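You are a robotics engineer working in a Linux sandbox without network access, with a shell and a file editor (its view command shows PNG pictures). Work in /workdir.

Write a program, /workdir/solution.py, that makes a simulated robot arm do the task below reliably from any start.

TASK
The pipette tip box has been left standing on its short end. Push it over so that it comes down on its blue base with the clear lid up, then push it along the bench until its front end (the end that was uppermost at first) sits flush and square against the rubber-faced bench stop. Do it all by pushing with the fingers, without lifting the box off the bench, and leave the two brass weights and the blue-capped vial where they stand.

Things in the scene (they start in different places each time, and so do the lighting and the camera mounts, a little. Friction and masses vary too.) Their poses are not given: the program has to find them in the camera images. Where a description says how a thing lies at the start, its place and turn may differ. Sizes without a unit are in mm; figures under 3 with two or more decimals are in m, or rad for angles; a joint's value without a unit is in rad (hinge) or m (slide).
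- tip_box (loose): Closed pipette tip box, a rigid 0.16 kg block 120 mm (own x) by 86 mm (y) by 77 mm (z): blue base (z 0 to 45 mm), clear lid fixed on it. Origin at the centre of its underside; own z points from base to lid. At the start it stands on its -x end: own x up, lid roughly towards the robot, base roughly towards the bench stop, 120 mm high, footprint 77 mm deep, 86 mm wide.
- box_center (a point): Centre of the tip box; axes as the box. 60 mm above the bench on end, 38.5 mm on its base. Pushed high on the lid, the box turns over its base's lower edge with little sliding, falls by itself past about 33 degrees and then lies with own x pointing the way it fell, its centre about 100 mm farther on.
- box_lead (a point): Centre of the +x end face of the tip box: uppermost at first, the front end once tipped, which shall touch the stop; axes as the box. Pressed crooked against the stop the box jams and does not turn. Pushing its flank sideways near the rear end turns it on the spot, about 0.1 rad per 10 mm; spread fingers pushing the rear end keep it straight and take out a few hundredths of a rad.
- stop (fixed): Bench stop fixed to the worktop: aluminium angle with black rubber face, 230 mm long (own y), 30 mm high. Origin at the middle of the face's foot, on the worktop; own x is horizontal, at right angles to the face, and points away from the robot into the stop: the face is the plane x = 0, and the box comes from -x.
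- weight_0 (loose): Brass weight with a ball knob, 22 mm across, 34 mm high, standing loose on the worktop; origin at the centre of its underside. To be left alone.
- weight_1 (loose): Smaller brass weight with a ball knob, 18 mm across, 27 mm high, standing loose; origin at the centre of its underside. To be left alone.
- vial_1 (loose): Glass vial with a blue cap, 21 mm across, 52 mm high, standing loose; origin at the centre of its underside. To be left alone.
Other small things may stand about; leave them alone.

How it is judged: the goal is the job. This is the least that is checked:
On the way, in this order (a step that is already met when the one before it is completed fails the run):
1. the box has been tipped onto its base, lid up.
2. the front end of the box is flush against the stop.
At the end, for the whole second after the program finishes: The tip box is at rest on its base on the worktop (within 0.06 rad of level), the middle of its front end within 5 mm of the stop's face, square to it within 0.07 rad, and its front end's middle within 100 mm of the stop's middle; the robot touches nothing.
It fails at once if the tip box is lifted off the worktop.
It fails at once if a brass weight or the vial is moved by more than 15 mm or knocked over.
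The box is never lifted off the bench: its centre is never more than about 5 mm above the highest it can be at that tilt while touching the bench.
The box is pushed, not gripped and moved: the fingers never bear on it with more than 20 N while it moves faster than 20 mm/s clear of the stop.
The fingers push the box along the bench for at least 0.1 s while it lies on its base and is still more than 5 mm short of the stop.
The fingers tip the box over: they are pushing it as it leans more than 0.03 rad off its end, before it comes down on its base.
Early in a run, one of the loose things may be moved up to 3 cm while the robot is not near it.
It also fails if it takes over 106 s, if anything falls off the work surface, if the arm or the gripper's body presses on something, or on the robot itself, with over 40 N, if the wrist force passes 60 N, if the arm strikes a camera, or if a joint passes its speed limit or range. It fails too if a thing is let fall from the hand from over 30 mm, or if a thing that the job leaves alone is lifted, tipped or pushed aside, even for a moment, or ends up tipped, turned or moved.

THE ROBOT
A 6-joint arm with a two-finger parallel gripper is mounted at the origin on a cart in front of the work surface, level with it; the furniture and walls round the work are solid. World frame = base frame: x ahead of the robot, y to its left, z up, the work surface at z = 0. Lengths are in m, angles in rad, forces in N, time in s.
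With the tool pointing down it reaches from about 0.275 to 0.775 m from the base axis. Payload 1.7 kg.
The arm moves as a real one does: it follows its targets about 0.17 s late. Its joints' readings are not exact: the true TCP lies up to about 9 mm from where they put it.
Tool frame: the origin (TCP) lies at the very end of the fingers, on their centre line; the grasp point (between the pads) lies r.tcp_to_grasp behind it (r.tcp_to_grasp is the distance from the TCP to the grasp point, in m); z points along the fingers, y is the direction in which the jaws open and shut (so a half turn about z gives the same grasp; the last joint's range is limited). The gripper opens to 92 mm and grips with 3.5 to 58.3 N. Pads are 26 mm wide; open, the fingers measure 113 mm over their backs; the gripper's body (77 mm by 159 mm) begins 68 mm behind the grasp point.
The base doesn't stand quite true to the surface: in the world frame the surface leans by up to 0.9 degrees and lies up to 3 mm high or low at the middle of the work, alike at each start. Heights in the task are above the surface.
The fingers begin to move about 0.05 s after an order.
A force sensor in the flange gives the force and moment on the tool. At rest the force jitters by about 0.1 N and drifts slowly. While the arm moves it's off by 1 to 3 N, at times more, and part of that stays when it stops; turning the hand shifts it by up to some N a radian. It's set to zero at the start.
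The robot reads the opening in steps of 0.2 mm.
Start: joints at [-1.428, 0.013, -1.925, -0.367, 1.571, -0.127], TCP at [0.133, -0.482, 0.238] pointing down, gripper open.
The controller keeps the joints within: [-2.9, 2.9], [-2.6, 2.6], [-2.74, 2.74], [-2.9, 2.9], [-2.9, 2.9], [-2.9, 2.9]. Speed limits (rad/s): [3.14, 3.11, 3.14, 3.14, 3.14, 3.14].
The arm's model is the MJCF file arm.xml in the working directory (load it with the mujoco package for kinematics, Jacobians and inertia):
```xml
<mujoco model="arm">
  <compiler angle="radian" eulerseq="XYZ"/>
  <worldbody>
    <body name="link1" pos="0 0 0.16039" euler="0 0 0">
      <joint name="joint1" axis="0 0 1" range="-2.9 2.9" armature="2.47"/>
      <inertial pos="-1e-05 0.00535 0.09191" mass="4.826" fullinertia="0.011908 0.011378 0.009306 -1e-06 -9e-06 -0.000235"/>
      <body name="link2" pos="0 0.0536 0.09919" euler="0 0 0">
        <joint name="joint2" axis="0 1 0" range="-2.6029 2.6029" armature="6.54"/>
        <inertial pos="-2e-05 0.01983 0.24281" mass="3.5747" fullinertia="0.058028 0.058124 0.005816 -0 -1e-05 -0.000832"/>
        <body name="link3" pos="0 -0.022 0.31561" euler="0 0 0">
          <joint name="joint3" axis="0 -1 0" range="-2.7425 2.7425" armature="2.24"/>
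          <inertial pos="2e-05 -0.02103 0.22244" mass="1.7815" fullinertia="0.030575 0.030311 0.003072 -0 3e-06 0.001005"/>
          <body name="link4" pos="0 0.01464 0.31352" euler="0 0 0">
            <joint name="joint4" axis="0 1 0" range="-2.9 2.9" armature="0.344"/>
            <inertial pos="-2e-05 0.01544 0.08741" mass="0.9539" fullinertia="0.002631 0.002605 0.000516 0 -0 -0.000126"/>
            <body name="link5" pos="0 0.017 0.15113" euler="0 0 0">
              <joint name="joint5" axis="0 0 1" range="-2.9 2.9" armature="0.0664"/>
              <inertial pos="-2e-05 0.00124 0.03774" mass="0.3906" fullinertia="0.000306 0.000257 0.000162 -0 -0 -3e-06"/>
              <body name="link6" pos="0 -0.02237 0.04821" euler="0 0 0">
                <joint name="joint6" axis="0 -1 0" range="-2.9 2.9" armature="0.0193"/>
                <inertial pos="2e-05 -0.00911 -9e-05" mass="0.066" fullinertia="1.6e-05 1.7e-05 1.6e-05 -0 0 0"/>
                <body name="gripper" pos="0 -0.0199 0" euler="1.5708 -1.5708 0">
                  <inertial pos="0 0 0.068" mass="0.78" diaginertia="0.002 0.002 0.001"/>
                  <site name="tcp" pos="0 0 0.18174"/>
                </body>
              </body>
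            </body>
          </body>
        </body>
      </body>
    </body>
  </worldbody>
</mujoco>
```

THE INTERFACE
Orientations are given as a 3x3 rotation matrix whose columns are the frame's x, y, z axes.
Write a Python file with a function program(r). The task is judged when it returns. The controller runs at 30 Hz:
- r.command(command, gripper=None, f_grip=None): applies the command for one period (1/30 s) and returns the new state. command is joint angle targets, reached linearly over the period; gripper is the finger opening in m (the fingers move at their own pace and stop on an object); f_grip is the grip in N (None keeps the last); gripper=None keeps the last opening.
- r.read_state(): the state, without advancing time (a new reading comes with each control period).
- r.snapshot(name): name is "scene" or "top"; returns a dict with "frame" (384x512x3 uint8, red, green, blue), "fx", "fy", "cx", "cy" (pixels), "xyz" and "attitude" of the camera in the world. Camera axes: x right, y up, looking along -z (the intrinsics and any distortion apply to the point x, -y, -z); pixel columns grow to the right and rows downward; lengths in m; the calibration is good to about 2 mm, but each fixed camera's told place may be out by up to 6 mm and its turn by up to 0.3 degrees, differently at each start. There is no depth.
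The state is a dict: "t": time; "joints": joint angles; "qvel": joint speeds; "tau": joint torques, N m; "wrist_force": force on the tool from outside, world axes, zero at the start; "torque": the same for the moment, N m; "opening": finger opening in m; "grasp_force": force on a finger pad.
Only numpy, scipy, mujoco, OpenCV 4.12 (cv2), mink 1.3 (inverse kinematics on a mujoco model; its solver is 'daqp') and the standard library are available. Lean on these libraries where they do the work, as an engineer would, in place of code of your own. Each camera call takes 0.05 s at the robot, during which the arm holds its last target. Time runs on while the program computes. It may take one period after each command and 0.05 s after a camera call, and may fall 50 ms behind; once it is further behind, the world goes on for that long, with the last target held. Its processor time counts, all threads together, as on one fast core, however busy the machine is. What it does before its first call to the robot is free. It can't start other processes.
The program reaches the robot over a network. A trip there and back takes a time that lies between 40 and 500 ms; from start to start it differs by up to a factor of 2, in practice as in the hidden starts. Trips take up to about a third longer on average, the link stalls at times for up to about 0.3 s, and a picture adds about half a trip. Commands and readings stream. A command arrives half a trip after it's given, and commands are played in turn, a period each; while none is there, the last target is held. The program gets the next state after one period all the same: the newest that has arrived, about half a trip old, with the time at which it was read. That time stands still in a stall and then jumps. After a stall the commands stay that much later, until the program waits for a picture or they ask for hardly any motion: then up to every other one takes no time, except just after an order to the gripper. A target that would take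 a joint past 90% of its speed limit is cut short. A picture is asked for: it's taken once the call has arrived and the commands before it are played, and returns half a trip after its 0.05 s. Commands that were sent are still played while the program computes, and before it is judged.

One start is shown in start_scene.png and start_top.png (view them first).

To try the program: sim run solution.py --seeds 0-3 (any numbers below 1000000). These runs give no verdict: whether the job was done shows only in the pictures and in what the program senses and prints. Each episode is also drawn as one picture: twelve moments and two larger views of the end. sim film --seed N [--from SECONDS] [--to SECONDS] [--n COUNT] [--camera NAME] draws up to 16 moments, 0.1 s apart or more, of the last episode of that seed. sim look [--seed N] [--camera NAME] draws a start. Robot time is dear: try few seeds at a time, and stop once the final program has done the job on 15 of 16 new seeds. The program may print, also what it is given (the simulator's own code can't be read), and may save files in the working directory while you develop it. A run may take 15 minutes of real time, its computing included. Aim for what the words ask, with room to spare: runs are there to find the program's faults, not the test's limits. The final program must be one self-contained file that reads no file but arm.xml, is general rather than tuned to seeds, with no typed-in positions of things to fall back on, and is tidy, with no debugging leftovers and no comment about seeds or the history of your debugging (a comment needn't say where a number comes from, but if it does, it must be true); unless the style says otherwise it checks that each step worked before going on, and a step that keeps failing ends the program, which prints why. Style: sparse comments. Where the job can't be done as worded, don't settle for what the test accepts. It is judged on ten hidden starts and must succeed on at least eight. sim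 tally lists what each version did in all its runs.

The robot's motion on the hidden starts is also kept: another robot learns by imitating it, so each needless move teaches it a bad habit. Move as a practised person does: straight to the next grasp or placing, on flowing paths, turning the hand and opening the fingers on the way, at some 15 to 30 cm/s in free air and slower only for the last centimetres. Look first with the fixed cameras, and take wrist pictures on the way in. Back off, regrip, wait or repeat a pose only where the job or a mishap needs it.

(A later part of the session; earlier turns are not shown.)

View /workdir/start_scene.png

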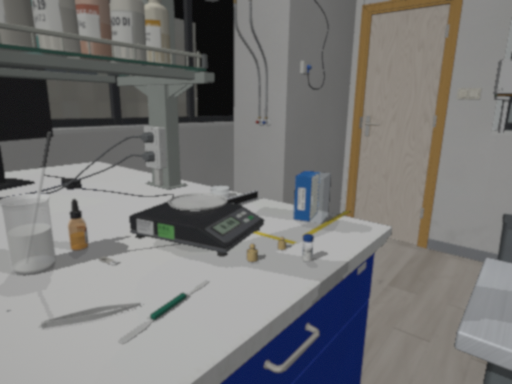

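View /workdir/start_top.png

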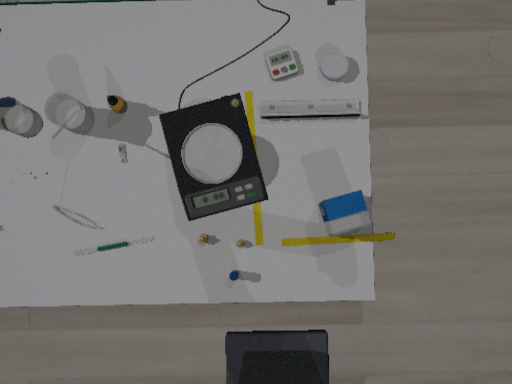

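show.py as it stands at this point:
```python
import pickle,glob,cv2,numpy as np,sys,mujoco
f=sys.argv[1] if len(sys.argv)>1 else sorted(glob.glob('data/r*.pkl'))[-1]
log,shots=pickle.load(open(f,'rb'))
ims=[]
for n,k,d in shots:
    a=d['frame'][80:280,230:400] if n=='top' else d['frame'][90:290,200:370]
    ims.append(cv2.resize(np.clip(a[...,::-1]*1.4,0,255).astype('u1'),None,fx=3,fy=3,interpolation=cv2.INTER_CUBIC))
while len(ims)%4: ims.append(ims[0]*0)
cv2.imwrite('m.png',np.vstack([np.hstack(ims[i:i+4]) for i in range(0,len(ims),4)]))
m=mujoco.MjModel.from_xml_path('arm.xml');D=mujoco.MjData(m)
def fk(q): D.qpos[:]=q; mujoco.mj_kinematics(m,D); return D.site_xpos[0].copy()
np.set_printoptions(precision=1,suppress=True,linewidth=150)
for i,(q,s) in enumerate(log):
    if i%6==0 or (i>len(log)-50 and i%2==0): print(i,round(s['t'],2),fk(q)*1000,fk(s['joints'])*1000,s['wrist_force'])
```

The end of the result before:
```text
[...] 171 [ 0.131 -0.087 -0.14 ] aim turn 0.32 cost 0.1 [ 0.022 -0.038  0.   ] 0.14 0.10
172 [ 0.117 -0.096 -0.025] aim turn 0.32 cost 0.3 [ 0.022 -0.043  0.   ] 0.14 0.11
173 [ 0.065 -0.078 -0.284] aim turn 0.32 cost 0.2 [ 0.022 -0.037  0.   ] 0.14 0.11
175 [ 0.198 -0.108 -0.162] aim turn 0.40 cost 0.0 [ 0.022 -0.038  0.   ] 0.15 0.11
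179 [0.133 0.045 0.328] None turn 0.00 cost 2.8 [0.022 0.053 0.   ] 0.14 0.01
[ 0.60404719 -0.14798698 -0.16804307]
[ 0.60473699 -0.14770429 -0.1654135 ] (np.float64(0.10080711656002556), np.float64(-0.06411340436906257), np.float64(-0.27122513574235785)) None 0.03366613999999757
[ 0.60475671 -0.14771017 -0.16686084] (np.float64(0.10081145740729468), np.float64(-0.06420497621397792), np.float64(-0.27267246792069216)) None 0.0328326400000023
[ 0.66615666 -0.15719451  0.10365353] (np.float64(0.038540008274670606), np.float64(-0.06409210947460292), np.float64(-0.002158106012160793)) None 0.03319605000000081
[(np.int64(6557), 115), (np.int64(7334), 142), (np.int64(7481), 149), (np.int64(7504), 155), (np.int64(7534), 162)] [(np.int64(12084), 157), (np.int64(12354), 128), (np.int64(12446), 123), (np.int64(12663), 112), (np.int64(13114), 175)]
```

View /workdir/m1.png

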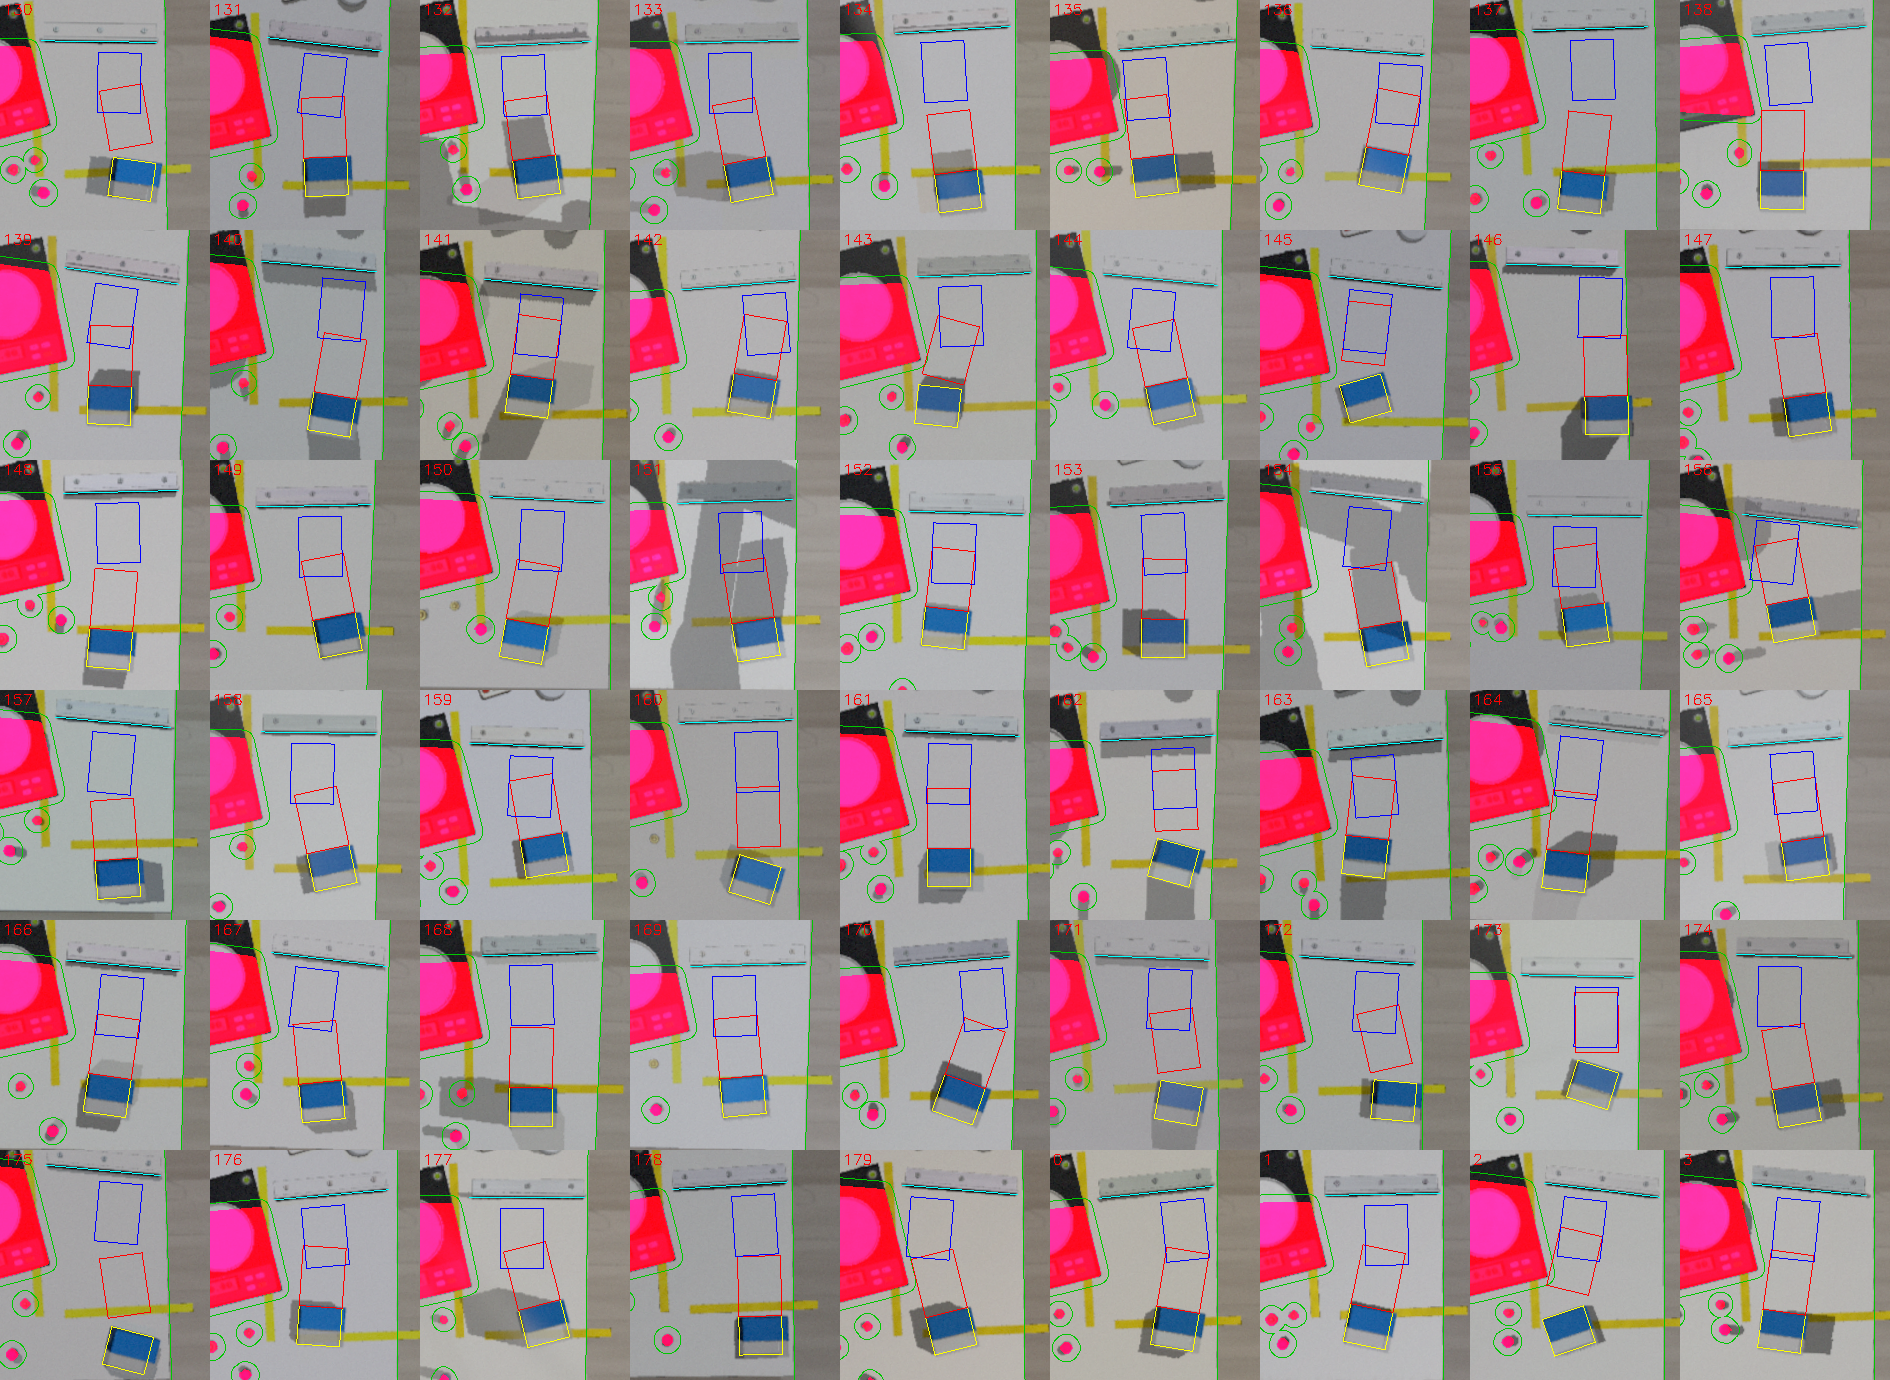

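```bash
cd /workdir; cat solution.py dbg.py > dev.py; for s in 100 156 146 173; do sim run dev.py --seeds $s > o$s.txt & done; wait; cat o100.txt o156.txt o146.txt o173.txt
```

```text
seed 100: ran (28.66 s, 0.32 s of it while the program computed)
  peaks (forces smoothed over 0.04 s; joint_speed as a share of its limit): {'wrist_N': 18.69, 'joint_speed': 0.43}
  printed:
       stand t=0.2 [ 0.5484 -0.0785  0.3309] rel  hand [-0.5236 -0.2463 -1.6319]
       stand t=4.8 [ 0.5585 -0.0591  0.3281] rel [0.0422 0.0835 0.439 ] hand [-0.1103 -0.0154  0.0028]
    turning the standing box by -0.48 rad so that it falls clear
       stand t=8.7 [ 0.5497 -0.0445  0.0536] rel [0.0397 0.0557 0.1645] hand [-0.0626  0.0177 -0.2055]
    turning the standing box by -0.08 rad so that it falls clear
       stand t=10.5 [ 0.5519 -0.0437  0.0068] rel [0.0365 0.0494 0.1177] hand [-0.063   0.0031 -0.0332]
       lying t=13.5 [ 0.65   -0.0425  0.0023] rel [0.037  0.0496 0.1132] hand [-0.0926 -0.001   0.0046]
       lying t=15.5 [ 0.6587 -0.0422 -0.0511] rel [0.0281 0.0477 0.0598] hand [-0.0655  0.002  -0.0023]
       seat felt True left of creep 30.8 mm
       lying t=16.8 [ 0.6591 -0.042  -0.052 ] rel [0.0278 0.0478 0.0589] hand [-0.1108  0.0019 -0.0014]
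    front end: gap 27.8 mm, skew +0.059 rad, +48 mm off the middle
       lying t=18.4 [ 0.6595 -0.0421 -0.0629] rel [0.0273 0.0472 0.048 ] hand [-0.0658  0.0011 -0.006 ]
       seat felt True left of creep 71.4 mm
       lying t=19.6 [ 0.6598 -0.042  -0.0679] rel [0.027 0.047 0.043] hand [-0.111   0.0008 -0.001 ]
    front end: gap 27.0 mm, skew +0.043 rad, +47 mm off the middle
       lying t=21.2 [ 0.6603 -0.042  -0.0721] rel [0.0265 0.0467 0.0388] hand [-0.0661  0.001  -0.0081]
       seat felt True left of creep 70.5 mm
       lying t=22.5 [ 0.6604 -0.042  -0.0755] rel [0.0263 0.0466 0.0354] hand [-0.1112  0.001  -0.0046]
    front end: gap 26.3 mm, skew +0.035 rad, +47 mm off the middle
       lying t=24.1 [ 0.6605 -0.0419 -0.0764] rel [0.0263 0.0466 0.0345] hand [-0.0661  0.0009 -0.0087]
       seat felt True left of creep 42.7 mm
       lying t=27.3 [ 0.6872 -0.0432 -0.1108] rel [-0.0004  0.0462  0.0001] hand [-0.1103  0.0009 -0.0001]
    front end: gap -0.4 mm, skew +0.000 rad, +46 mm off the middle
    done: the box lies flush against the stop
    data/r1799214602730635.pkl
seed 100 drawn, picture: /workdir/pics/film_62_100.png
1 run
seed 156: ran (17.88 s, 0.23 s of it while the program computed)
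  peaks (forces smoothed over 0.04 s; joint_speed as a share of its limit): {'wrist_N': 11.06, 'joint_speed': 0.42}
  printed:
       stand t=0.1 [ 0.5293 -0.0817  0.2079] rel  hand [-0.4701 -0.3096 -1.5089]
       stand t=4.7 [ 0.5479 -0.0786  0.204 ] rel [0.0323 0.0472 0.3078] hand [-0.1134  0.0005  0.0039]
    turning the standing box by -0.32 rad so that it falls clear
       stand t=8.3 [ 0.5405 -0.0702  0.    ] rel [0.0339 0.0232 0.1038] hand [-0.0642  0.0121 -0.116 ]
       lying t=11.5 [ 0.6399 -0.0699  0.0028] rel [0.0331 0.0238 0.1066] hand [-0.0939  0.     -0.0028]
       lying t=13.4 [ 0.649  -0.0684 -0.039 ] rel [0.024  0.0238 0.0649] hand [-0.0698  0.0001 -0.0016]
       seat felt True left of creep 0.9 mm
       lying t=16.5 [ 0.6736 -0.0681 -0.1035] rel [-0.0006  0.0227  0.0003] hand [-0.1143  0.0006 -0.0019]
    front end: gap -0.6 mm, skew +0.000 rad, +23 mm off the middle
    done: the box lies flush against the stop
    data/r1799214591041267.pkl
seed 156 drawn, picture: /workdir/pics/film_63_156.png
1 run
seed 146: ran (15.37 s, 0.15 s of it while the program computed)
  peaks (forces smoothed over 0.04 s; joint_speed as a share of its limit): {'wrist_N': 14.49, 'joint_speed': 0.29}
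  printed:
       stand t=0.2 [ 0.4793 -0.167   0.0139] rel  hand [-0.3504 -0.3098 -1.3149]
       stand t=4.2 [ 0.4743 -0.1492  0.0204] rel [ 0.1476 -0.0694  0.0571] hand [-0.0899 -0.0173 -0.0065]
       lying t=7.2 [ 0.5739 -0.1433  0.0243] rel [ 0.1466 -0.0652  0.061 ] hand [-0.0943 -0.0035 -0.0039]
       lying t=11.0 [ 0.6956 -0.1251 -0.0313] rel [ 0.0256 -0.0459  0.0054] hand [-0.0675 -0.0021 -0.0054]
       seat felt True left of creep 1.4 mm
       lying t=14.0 [ 0.7206 -0.1259 -0.0343] rel [ 0.0006 -0.046   0.0024] hand [-0.1113 -0.0014 -0.0078]
    front end: gap 0.6 mm, skew +0.002 rad, -46 mm off the middle
    done: the box lies flush against the stop
    data/r1799214590836548.pkl
seed 146 drawn, picture: /workdir/pics/film_65_146.png
1 run
seed 173: ran (18.57 s, 0.22 s of it while the program computed)
  peaks (forces smoothed over 0.04 s; joint_speed as a share of its limit): {'wrist_N': 14.5, 'joint_speed': 0.39}
  printed:
       stand t=0.2 [ 0.5137 -0.124  -0.2851] rel  hand [-0.2645 -0.4502 -1.0159]
       stand t=4.7 [ 0.541  -0.1267 -0.2921] rel [ 0.0423 -0.0824 -0.2902] hand [-0.1215 -0.006   0.007 ]
    turning the standing box by +0.32 rad so that it falls clear
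       stand t=8.6 [ 0.5323 -0.1405  0.    ] rel [ 0.0444 -0.0505  0.0019] hand [-0.0644 -0.0004  0.0279]
       lying t=11.6 [ 0.6302 -0.1371  0.0009] rel [ 0.0451 -0.0471  0.0028] hand [-0.0923 -0.0033 -0.0009]
       lying t=13.8 [ 0.6486 -0.1365  0.0051] rel [ 0.0266 -0.0462  0.007 ] hand [-0.0664  0.     -0.007 ]
       seat felt True left of creep 0.3 mm
       lying t=17.2 [ 0.6759 -0.1361  0.0012] rel [-0.0007 -0.046   0.0031] hand [-0.1104  0.0005 -0.0101]
    front end: gap -0.7 mm, skew +0.003 rad, -46 mm off the middle
    done: the box lies flush against the stop
    data/r1799214590861625.pkl
seed 173 drawn, picture: /workdir/pics/film_64_173.png
1 run
```

```bash
cd /workdir; python3 - <<'E'
import pickle,numpy as np,mujoco
log,shots=pickle.load(open('data/r1799214602730635.pkl','rb'))
m=mujoco.MjModel.from_xml_path('arm.xml');D=mujoco.MjData(m)
def fk(q): D.qpos[:]=q; mujoco.mj_kinematics(m,D); return D.site_xpos[0].copy()
np.set_printoptions(precision=1,suppress=True,linewidth=150)
for i,(q,s) in enumerate(log):
    if 14<s['t']<16.5 or (23<s['t']<27 and i%2): print(i,round(s['t'],2),fk(q)*1000,fk(s['joints'])*1000,s['wrist_force'])
E
python3 show.py data/r1799214602730635.pkl >/dev/null
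```

View /workdir/pics/film_62_100.png

```text
380 14.02 [557.2 -43.1  64.6] [559.3 -43.7 109.2] [2.5 3.1 1.7]
381 14.05 [557.2 -43.1  59.4] [559.1 -43.6 104.2] [2.5 2.9 0.9]
382 14.08 [557.2 -43.   54.1] [558.9 -43.6  98.9] [2.5 3.5 1.3]
383 14.09 [557.1 -43.   48.9] [558.8 -43.6  97.5] [3.2 2.7 1.7]
384 14.09 [557.1 -42.9  43.7] [558.8 -43.6  97.5] [3.2 2.7 1.7]
385 14.09 [557.2 -42.9  38.7] [558.8 -43.6  97.5] [3.2 2.7 1.7]
386 14.22 [557.5 -42.8  34.1] [556.9 -43.2  76.3] [ 2.   2.8 -0.3]
387 14.25 [558.1 -42.8  30.1] [556.4 -43.   70.8] [2.2 1.9 1.2]
388 14.28 [559.  -42.7  26.9] [555.8 -42.9  66.1] [1.6 2.2 0.3]
389 14.32 [560.3 -42.7  24.7] [555.4 -42.8  62.4] [1.4 2.8 1.1]
390 14.35 [561.9 -42.7  23.2] [555.4 -42.8  59.8] [0.7 2.9 0.9]
391 14.38 [563.9 -42.7  22.4] [555.9 -42.9  57.5] [1.6 3.3 0.9]
392 14.42 [566.  -42.7  22.1] [556.4 -43.   54.9] [2.1 2.9 2.1]
393 14.45 [568.3 -42.7  22. ] [556.9 -43.1  51.5] [1.6 2.2 2.4]
394 14.48 [570.6 -42.6  22. ] [557.1 -43.2  47.4] [1.6 1.9 1.9]
395 14.52 [572.9 -42.6  22. ] [557.2 -43.2  42.8] [1.6 2.2 2.3]
396 14.55 [575.1 -42.4  22. ] [557.3 -43.2  38.1] [1.2 2.6 1.1]
397 14.58 [577.3 -42.1  22. ] [557.4 -43.3  33.7] [1.7 2.6 0.5]
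398 14.62 [579.4 -41.8  22. ] [557.9 -43.4  29.8] [1.6 3.  0.9]
399 14.65 [581.5 -41.2  22. ] [558.7 -43.6  26.7] [1.4 2.  0.5]
400 14.68 [583.5 -40.6  22. ] [559.9 -44.   24.5] [0.8 3.5 1.1]
401 14.72 [585.5 -39.9  22. ] [561.7 -44.5  23.3] [1.3 3.5 1.2]
402 14.75 [587.4 -39.2  22. ] [564.3 -44.8  23.2] [1.6 3.9 0.5]
403 14.78 [589.1 -38.5  22. ] [567.  -44.9  23.5] [1.2 2.3 1.8]
404 14.82 [590.5 -37.9  22. ] [569.7 -44.8  23.7] [1.6 3.6 1.9]
405 14.85 [591.7 -37.5  22. ] [572.2 -44.6  23.9] [0.4 3.4 1.4]
406 14.88 [592.5 -37.2  22. ] [574.6 -44.2  24. ] [0.8 3.2 1.3]
407 14.91 [593. -37.  22.] [576.3 -43.8  24. ] [1.2 2.5 1.8]
408 14.95 [593.3 -36.9  22. ] [579.1 -43.1  24. ] [1.9 2.9 1.2]
409 14.98 [593.4 -36.8  22. ] [581.1 -42.4  23.9] [0.8 3.1 0.8]
410 15.02 [593.4 -36.8  22. ] [583.1 -41.7  23.7] [0.5 3.  0.8]
411 15.05 [593.4 -36.8  22. ] [584.9 -40.9  23.4] [-1.9  3.2  3.9]
412 15.08 [593.4 -36.8  22. ] [586.6 -40.   23.2] [-2.6  2.3  4. ]
413 15.12 [593.4 -36.8  22. ] [588.2 -39.3  23. ] [-1.7  3.1  3.6]
414 15.15 [593.4 -36.8  22. ] [589.5 -38.7  22.9] [-2.2  1.9  3.6]
415 15.18 [593.4 -36.8  22. ] [590.7 -38.2  22.8] [-1.2  1.8  3.4]
416 15.22 [593.4 -36.8  22. ] [591.6 -37.8  22.7] [-1.4  1.5  3.7]
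417 15.25 [593.4 -36.8  22. ] [592.2 -37.4  22.5] [-1.2  1.5  3.4]
418 15.28 [593.4 -36.8  22. ] [592.6 -37.2  22.5] [-1.5  1.8  3.4]
419 15.55 [593.4 -36.8  22. ] [593.2 -36.8  22.1] [-1.9  2.5  4.5]
420 15.58 [592.4 -36.8  22. ] [593.2 -36.8  22.1] [-2.2  2.8  4.6]
421 15.62 [592.4 -36.8  22. ] [593.3 -36.8  22.1] [-1.9  2.4  4.4]
422 15.65 [592.3 -36.8  22. ] [593.3 -36.8  22.1] [-1.8  2.7  4.9]
423 15.68 [591.9 -36.7  22. ] [593.3 -36.8  22.1] [-1.9  2.5  4.6]
424 15.72 [591.4 -36.7  22. ] [593.3 -36.8  22. ] [-2.2  2.7  4.4]
425 15.75 [590.4 -36.7  22. ] [593.3 -36.8  22.1] [-1.9  2.7  4.2]
426 15.78 [589.1 -36.6  22. ] [593.3 -36.8  22.1] [-1.9  2.3  4.5]
427 15.82 [587.4 -36.5  22. ] [593.3 -36.8  22. ] [-1.7  2.6  4.3]
428 15.85 [585.4 -36.4  22.3] [593.3 -36.8  22.1] [-1.7  2.8  4.4]
429 15.88 [583.3 -36.3  22.8] [593.2 -36.8  21.9] [1.2 2.9 2.3]
430 15.92 [581.  -36.2  24. ] [592.8 -36.7  21.6] [1.9 3.  1.6]
431 15.95 [578.7 -36.   25.8] [592.1 -36.6  21.2] [1.5 2.7 1.1]
432 15.98 [576.4 -35.9  28.4] [591.  -36.4  20.8] [2.2 2.3 0.7]
433 16.02 [574.1 -35.8  31.8] [589.6 -36.1  20.1] [2.3 2.5 1.1]
434 16.05 [571.8 -35.7  35.7] [587.8 -35.8  19.5] [2.1 2.2 1. ]
435 16.08 [569.4 -35.5  40.1] [585.7 -35.4  19.3] [2.2 2.2 0.2]
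436 16.12 [567.1 -35.4  44.7] [583.6 -35.   19.6] [1.9 2.9 1.1]
437 16.15 [564.8 -35.3  49.3] [581.4 -34.6  20.4] [2.1 2.5 0.9]
438 16.18 [562.4 -35.2  54. ] [579.2 -34.2  22. ] [2.5 2.7 0.3]
439 16.22 [560.1 -35.   58.7] [577.  -33.8  24.3] [2.1 3.1 0.4]
440 16.25 [557.8 -34.9  63.3] [575.  -33.6  27.6] [1.5 3.3 0.6]
441 16.28 [555.6 -34.8  67.7] [573.2 -33.5  31.6] [1.5 2.7 1.4]
442 16.32 [553.6 -34.7  71.7] [571.2 -33.4  35.8] [2.5 2.3 0.9]
443 16.35 [551.9 -34.6  75.2] [569.1 -33.3  40. ] [2.7 3.2 1.5]
444 16.38 [550.5 -34.5  77.9] [566.9 -33.2  44.4] [1.6 3.2 1.1]
445 16.42 [549.5 -34.5  79.8] [564.7 -33.1  48.9] [3.1 2.2 1.1]
446 16.45 [548.9 -34.5  81.1] [562.5 -33.   53.6] [2.8 2.5 1.8]
447 16.48 [548.6 -34.4  81.7] [560.3 -32.9  58.3] [2.1 3.3 1.5]
611 23.01 [566.5 -34.8  29.5] [554.6 -33.3  67.5] [1.6 3.5 1.9]
613 23.07 [570.2 -35.2  24.4] [557.1 -33.8  58.1] [1.9 3.2 1.2]
615 23.14 [574.4 -35.5  22.4] [559.7 -34.3  48. ] [2.1 4.  0.8]
617 23.21 [578.9 -35.9  22. ] [562.4 -34.7  38.4] [1.7 3.3 0.5]
619 23.27 [583.5 -36.2  22. ] [565.3 -35.3  30.4] [2.5 3.  1. ]
621 23.34 [587.8 -36.3  22. ] [568.7 -35.9  24.9] [ 2.2  2.6 -0. ]
623 23.41 [591.4 -36.2  22. ] [573.5 -36.8  23.3] [1.  2.4 1.5]
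625 23.48 [593.6 -36.1  22. ] [578.7 -37.8  23.4] [1.2 2.3 0.8]
627 23.54 [594.5 -36.   22. ] [583.7 -38.3  23.7] [1.5 2.3 1.8]
629 23.61 [594.7 -36.   22. ] [588.  -38.1  23.8] [2.5 2.8 1.2]
631 23.68 [594.7 -36.   22. ] [591.3 -37.6  23.6] [2.2 1.5 0.9]
633 23.74 [594.7 -36.   22. ] [593.2 -37.1  23.2] [2.3 1.8 1.3]
635 23.81 [594.7 -36.   22. ] [594.  -36.6  22.7] [1.8 2.3 1.5]
637 23.88 [594.7 -36.   22. ] [594.2 -36.4  22.4] [-0.4  2.4  2.7]
639 24.15 [594.7 -36.   22. ] [594.6 -36.1  22.2] [-0.7  2.3  2.9]
641 24.22 [594.9 -36.   22. ] [594.6 -36.   22.1] [-0.9  2.5  3. ]
643 24.28 [595.7 -35.9  22. ] [594.6 -36.   22.1] [-1.2  2.5  2.9]
645 24.35 [597.3 -35.7  22. ] [594.6 -36.   22. ] [-1.3  2.4  3.2]
647 24.38 [599.3 -35.5  22. ] [594.6 -36.   22. ] [-1.8  2.3  3.5]
649 24.48 [601.6 -35.3  22. ] [595.1 -36.   22. ] [-2.1  2.5  4. ]
651 24.55 [603.9 -35.1  22. ] [596.  -35.9  22. ] [-1.3  2.5  3. ]
653 24.62 [606.2 -34.9  22. ] [597.  -35.8  21.9] [-1.7  2.3  2.9]
655 24.68 [608.4 -34.8  22. ] [598.5 -35.6  21.9] [-0.6  2.8  3.6]
657 24.75 [610.7 -34.6  22. ] [600.4 -35.4  21.9] [-0.5  2.9  3.7]
659 24.82 [613.  -34.5  22. ] [602.6 -35.2  21.9] [-0.7  2.8  3.2]
661 24.88 [615.2 -34.4  22. ] [604.9 -35.   22. ] [-0.4  3.   3.6]
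663 24.95 [617.2 -34.5  22. ] [607.2 -34.8  22. ] [-1.   3.2  3.7]
665 25.02 [618.6 -34.6  22. ] [609.4 -34.6  22. ] [-0.9  3.1  3.6]
667 25.08 [619.3 -34.7  22. ] [611.7 -34.5  22. ] [-1.5  3.4  3.4]
669 25.15 [619.7 -34.8  22. ] [613.9 -34.4  22. ] [-1.9  3.7  3.5]
671 25.22 [619.9 -34.8  22. ] [616.  -34.4  22.1] [-2.   3.   3.4]
673 25.28 [620.1 -34.8  22. ] [617.6 -34.5  22.1] [-1.2  3.3  3.4]
675 25.35 [620.3 -34.8  22. ] [618.7 -34.6  22.1] [-1.2  3.8  4. ]
677 25.42 [620.5 -34.8  22. ] [619.3 -34.7  22.1] [-1.2  3.4  4.2]
679 25.48 [620.7 -34.9  22. ] [619.6 -34.7  22.1] [-1.7  3.5  4.5]
681 25.55 [620.9 -34.9  22. ] [619.8 -34.7  22.1] [-2.   3.6  4.5]
683 25.62 [621.1 -34.9  22. ] [620.  -34.8  22.1] [-1.6  3.8  4.6]
685 25.68 [621.3 -34.9  22. ] [620.3 -34.8  22.1] [-1.7  3.8  4.3]
687 25.75 [621.4 -35.   22. ] [620.5 -34.8  22.1] [-1.8  3.6  4.4]
689 25.82 [621.6 -35.   22. ] [620.7 -34.9  22. ] [-2.   3.2  4.4]
691 25.88 [621.8 -35.   22. ] [620.9 -34.9  22. ] [-1.6  3.3  4.2]
693 25.95 [622. -35.  22.] [621.1 -34.9  22. ] [-1.7  3.8  4.4]
695 26.02 [622.2 -35.   22. ] [621.3 -34.9  22. ] [-1.7  3.9  4.5]
697 26.08 [622.4 -35.1  22. ] [621.4 -35.   21.9] [-5.1  3.9  6.5]
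699 26.15 [621.4 -35.   22. ] [621.5 -35.   21.9] [-7.8  4.1  8.4]
701 26.22 [621.  -34.9  22. ] [621.6 -35.   21.9] [-10.6   4.1  10.1]
703 26.28 [619.5 -34.7  22. ] [621.6 -35.   21.9] [-13.3   4.3  12. ]
705 26.35 [616.5 -34.4  22. ] [621.6 -35.   21.9] [-13.3   4.5  12.1]
707 26.42 [612.3 -33.9  22.8] [621.6 -35.   21.9] [-13.3   4.4  12. ]
709 26.48 [607.8 -33.4  25.8] [621.2 -34.9  21.5] [1.  2.7 1.5]
711 26.55 [603.2 -32.9  31.8] [619.6 -34.6  20.6] [2.  2.3 1.3]
713 26.62 [598.6 -32.4  40.1] [616.1 -34.1  19.4] [2.7 3.6 0.4]
715 26.68 [593.9 -31.9  49.3] [611.3 -33.3  19.8] [1.9 2.7 0.4]
717 26.75 [589.3 -31.4  58.7] [606.6 -32.5  23.1] [2.9 4.5 1.7]
719 26.82 [584.8 -30.9  67.7] [602.6 -31.8  29.9] [1.8 3.  0.6]
721 26.88 [581.1 -30.5  75.2] [598.8 -31.2  38.8] [2.7 2.7 0.8]
723 26.95 [578.8 -30.2  79.8] [594.5 -30.5  47.7] [2.6 2.5 0.1]
```

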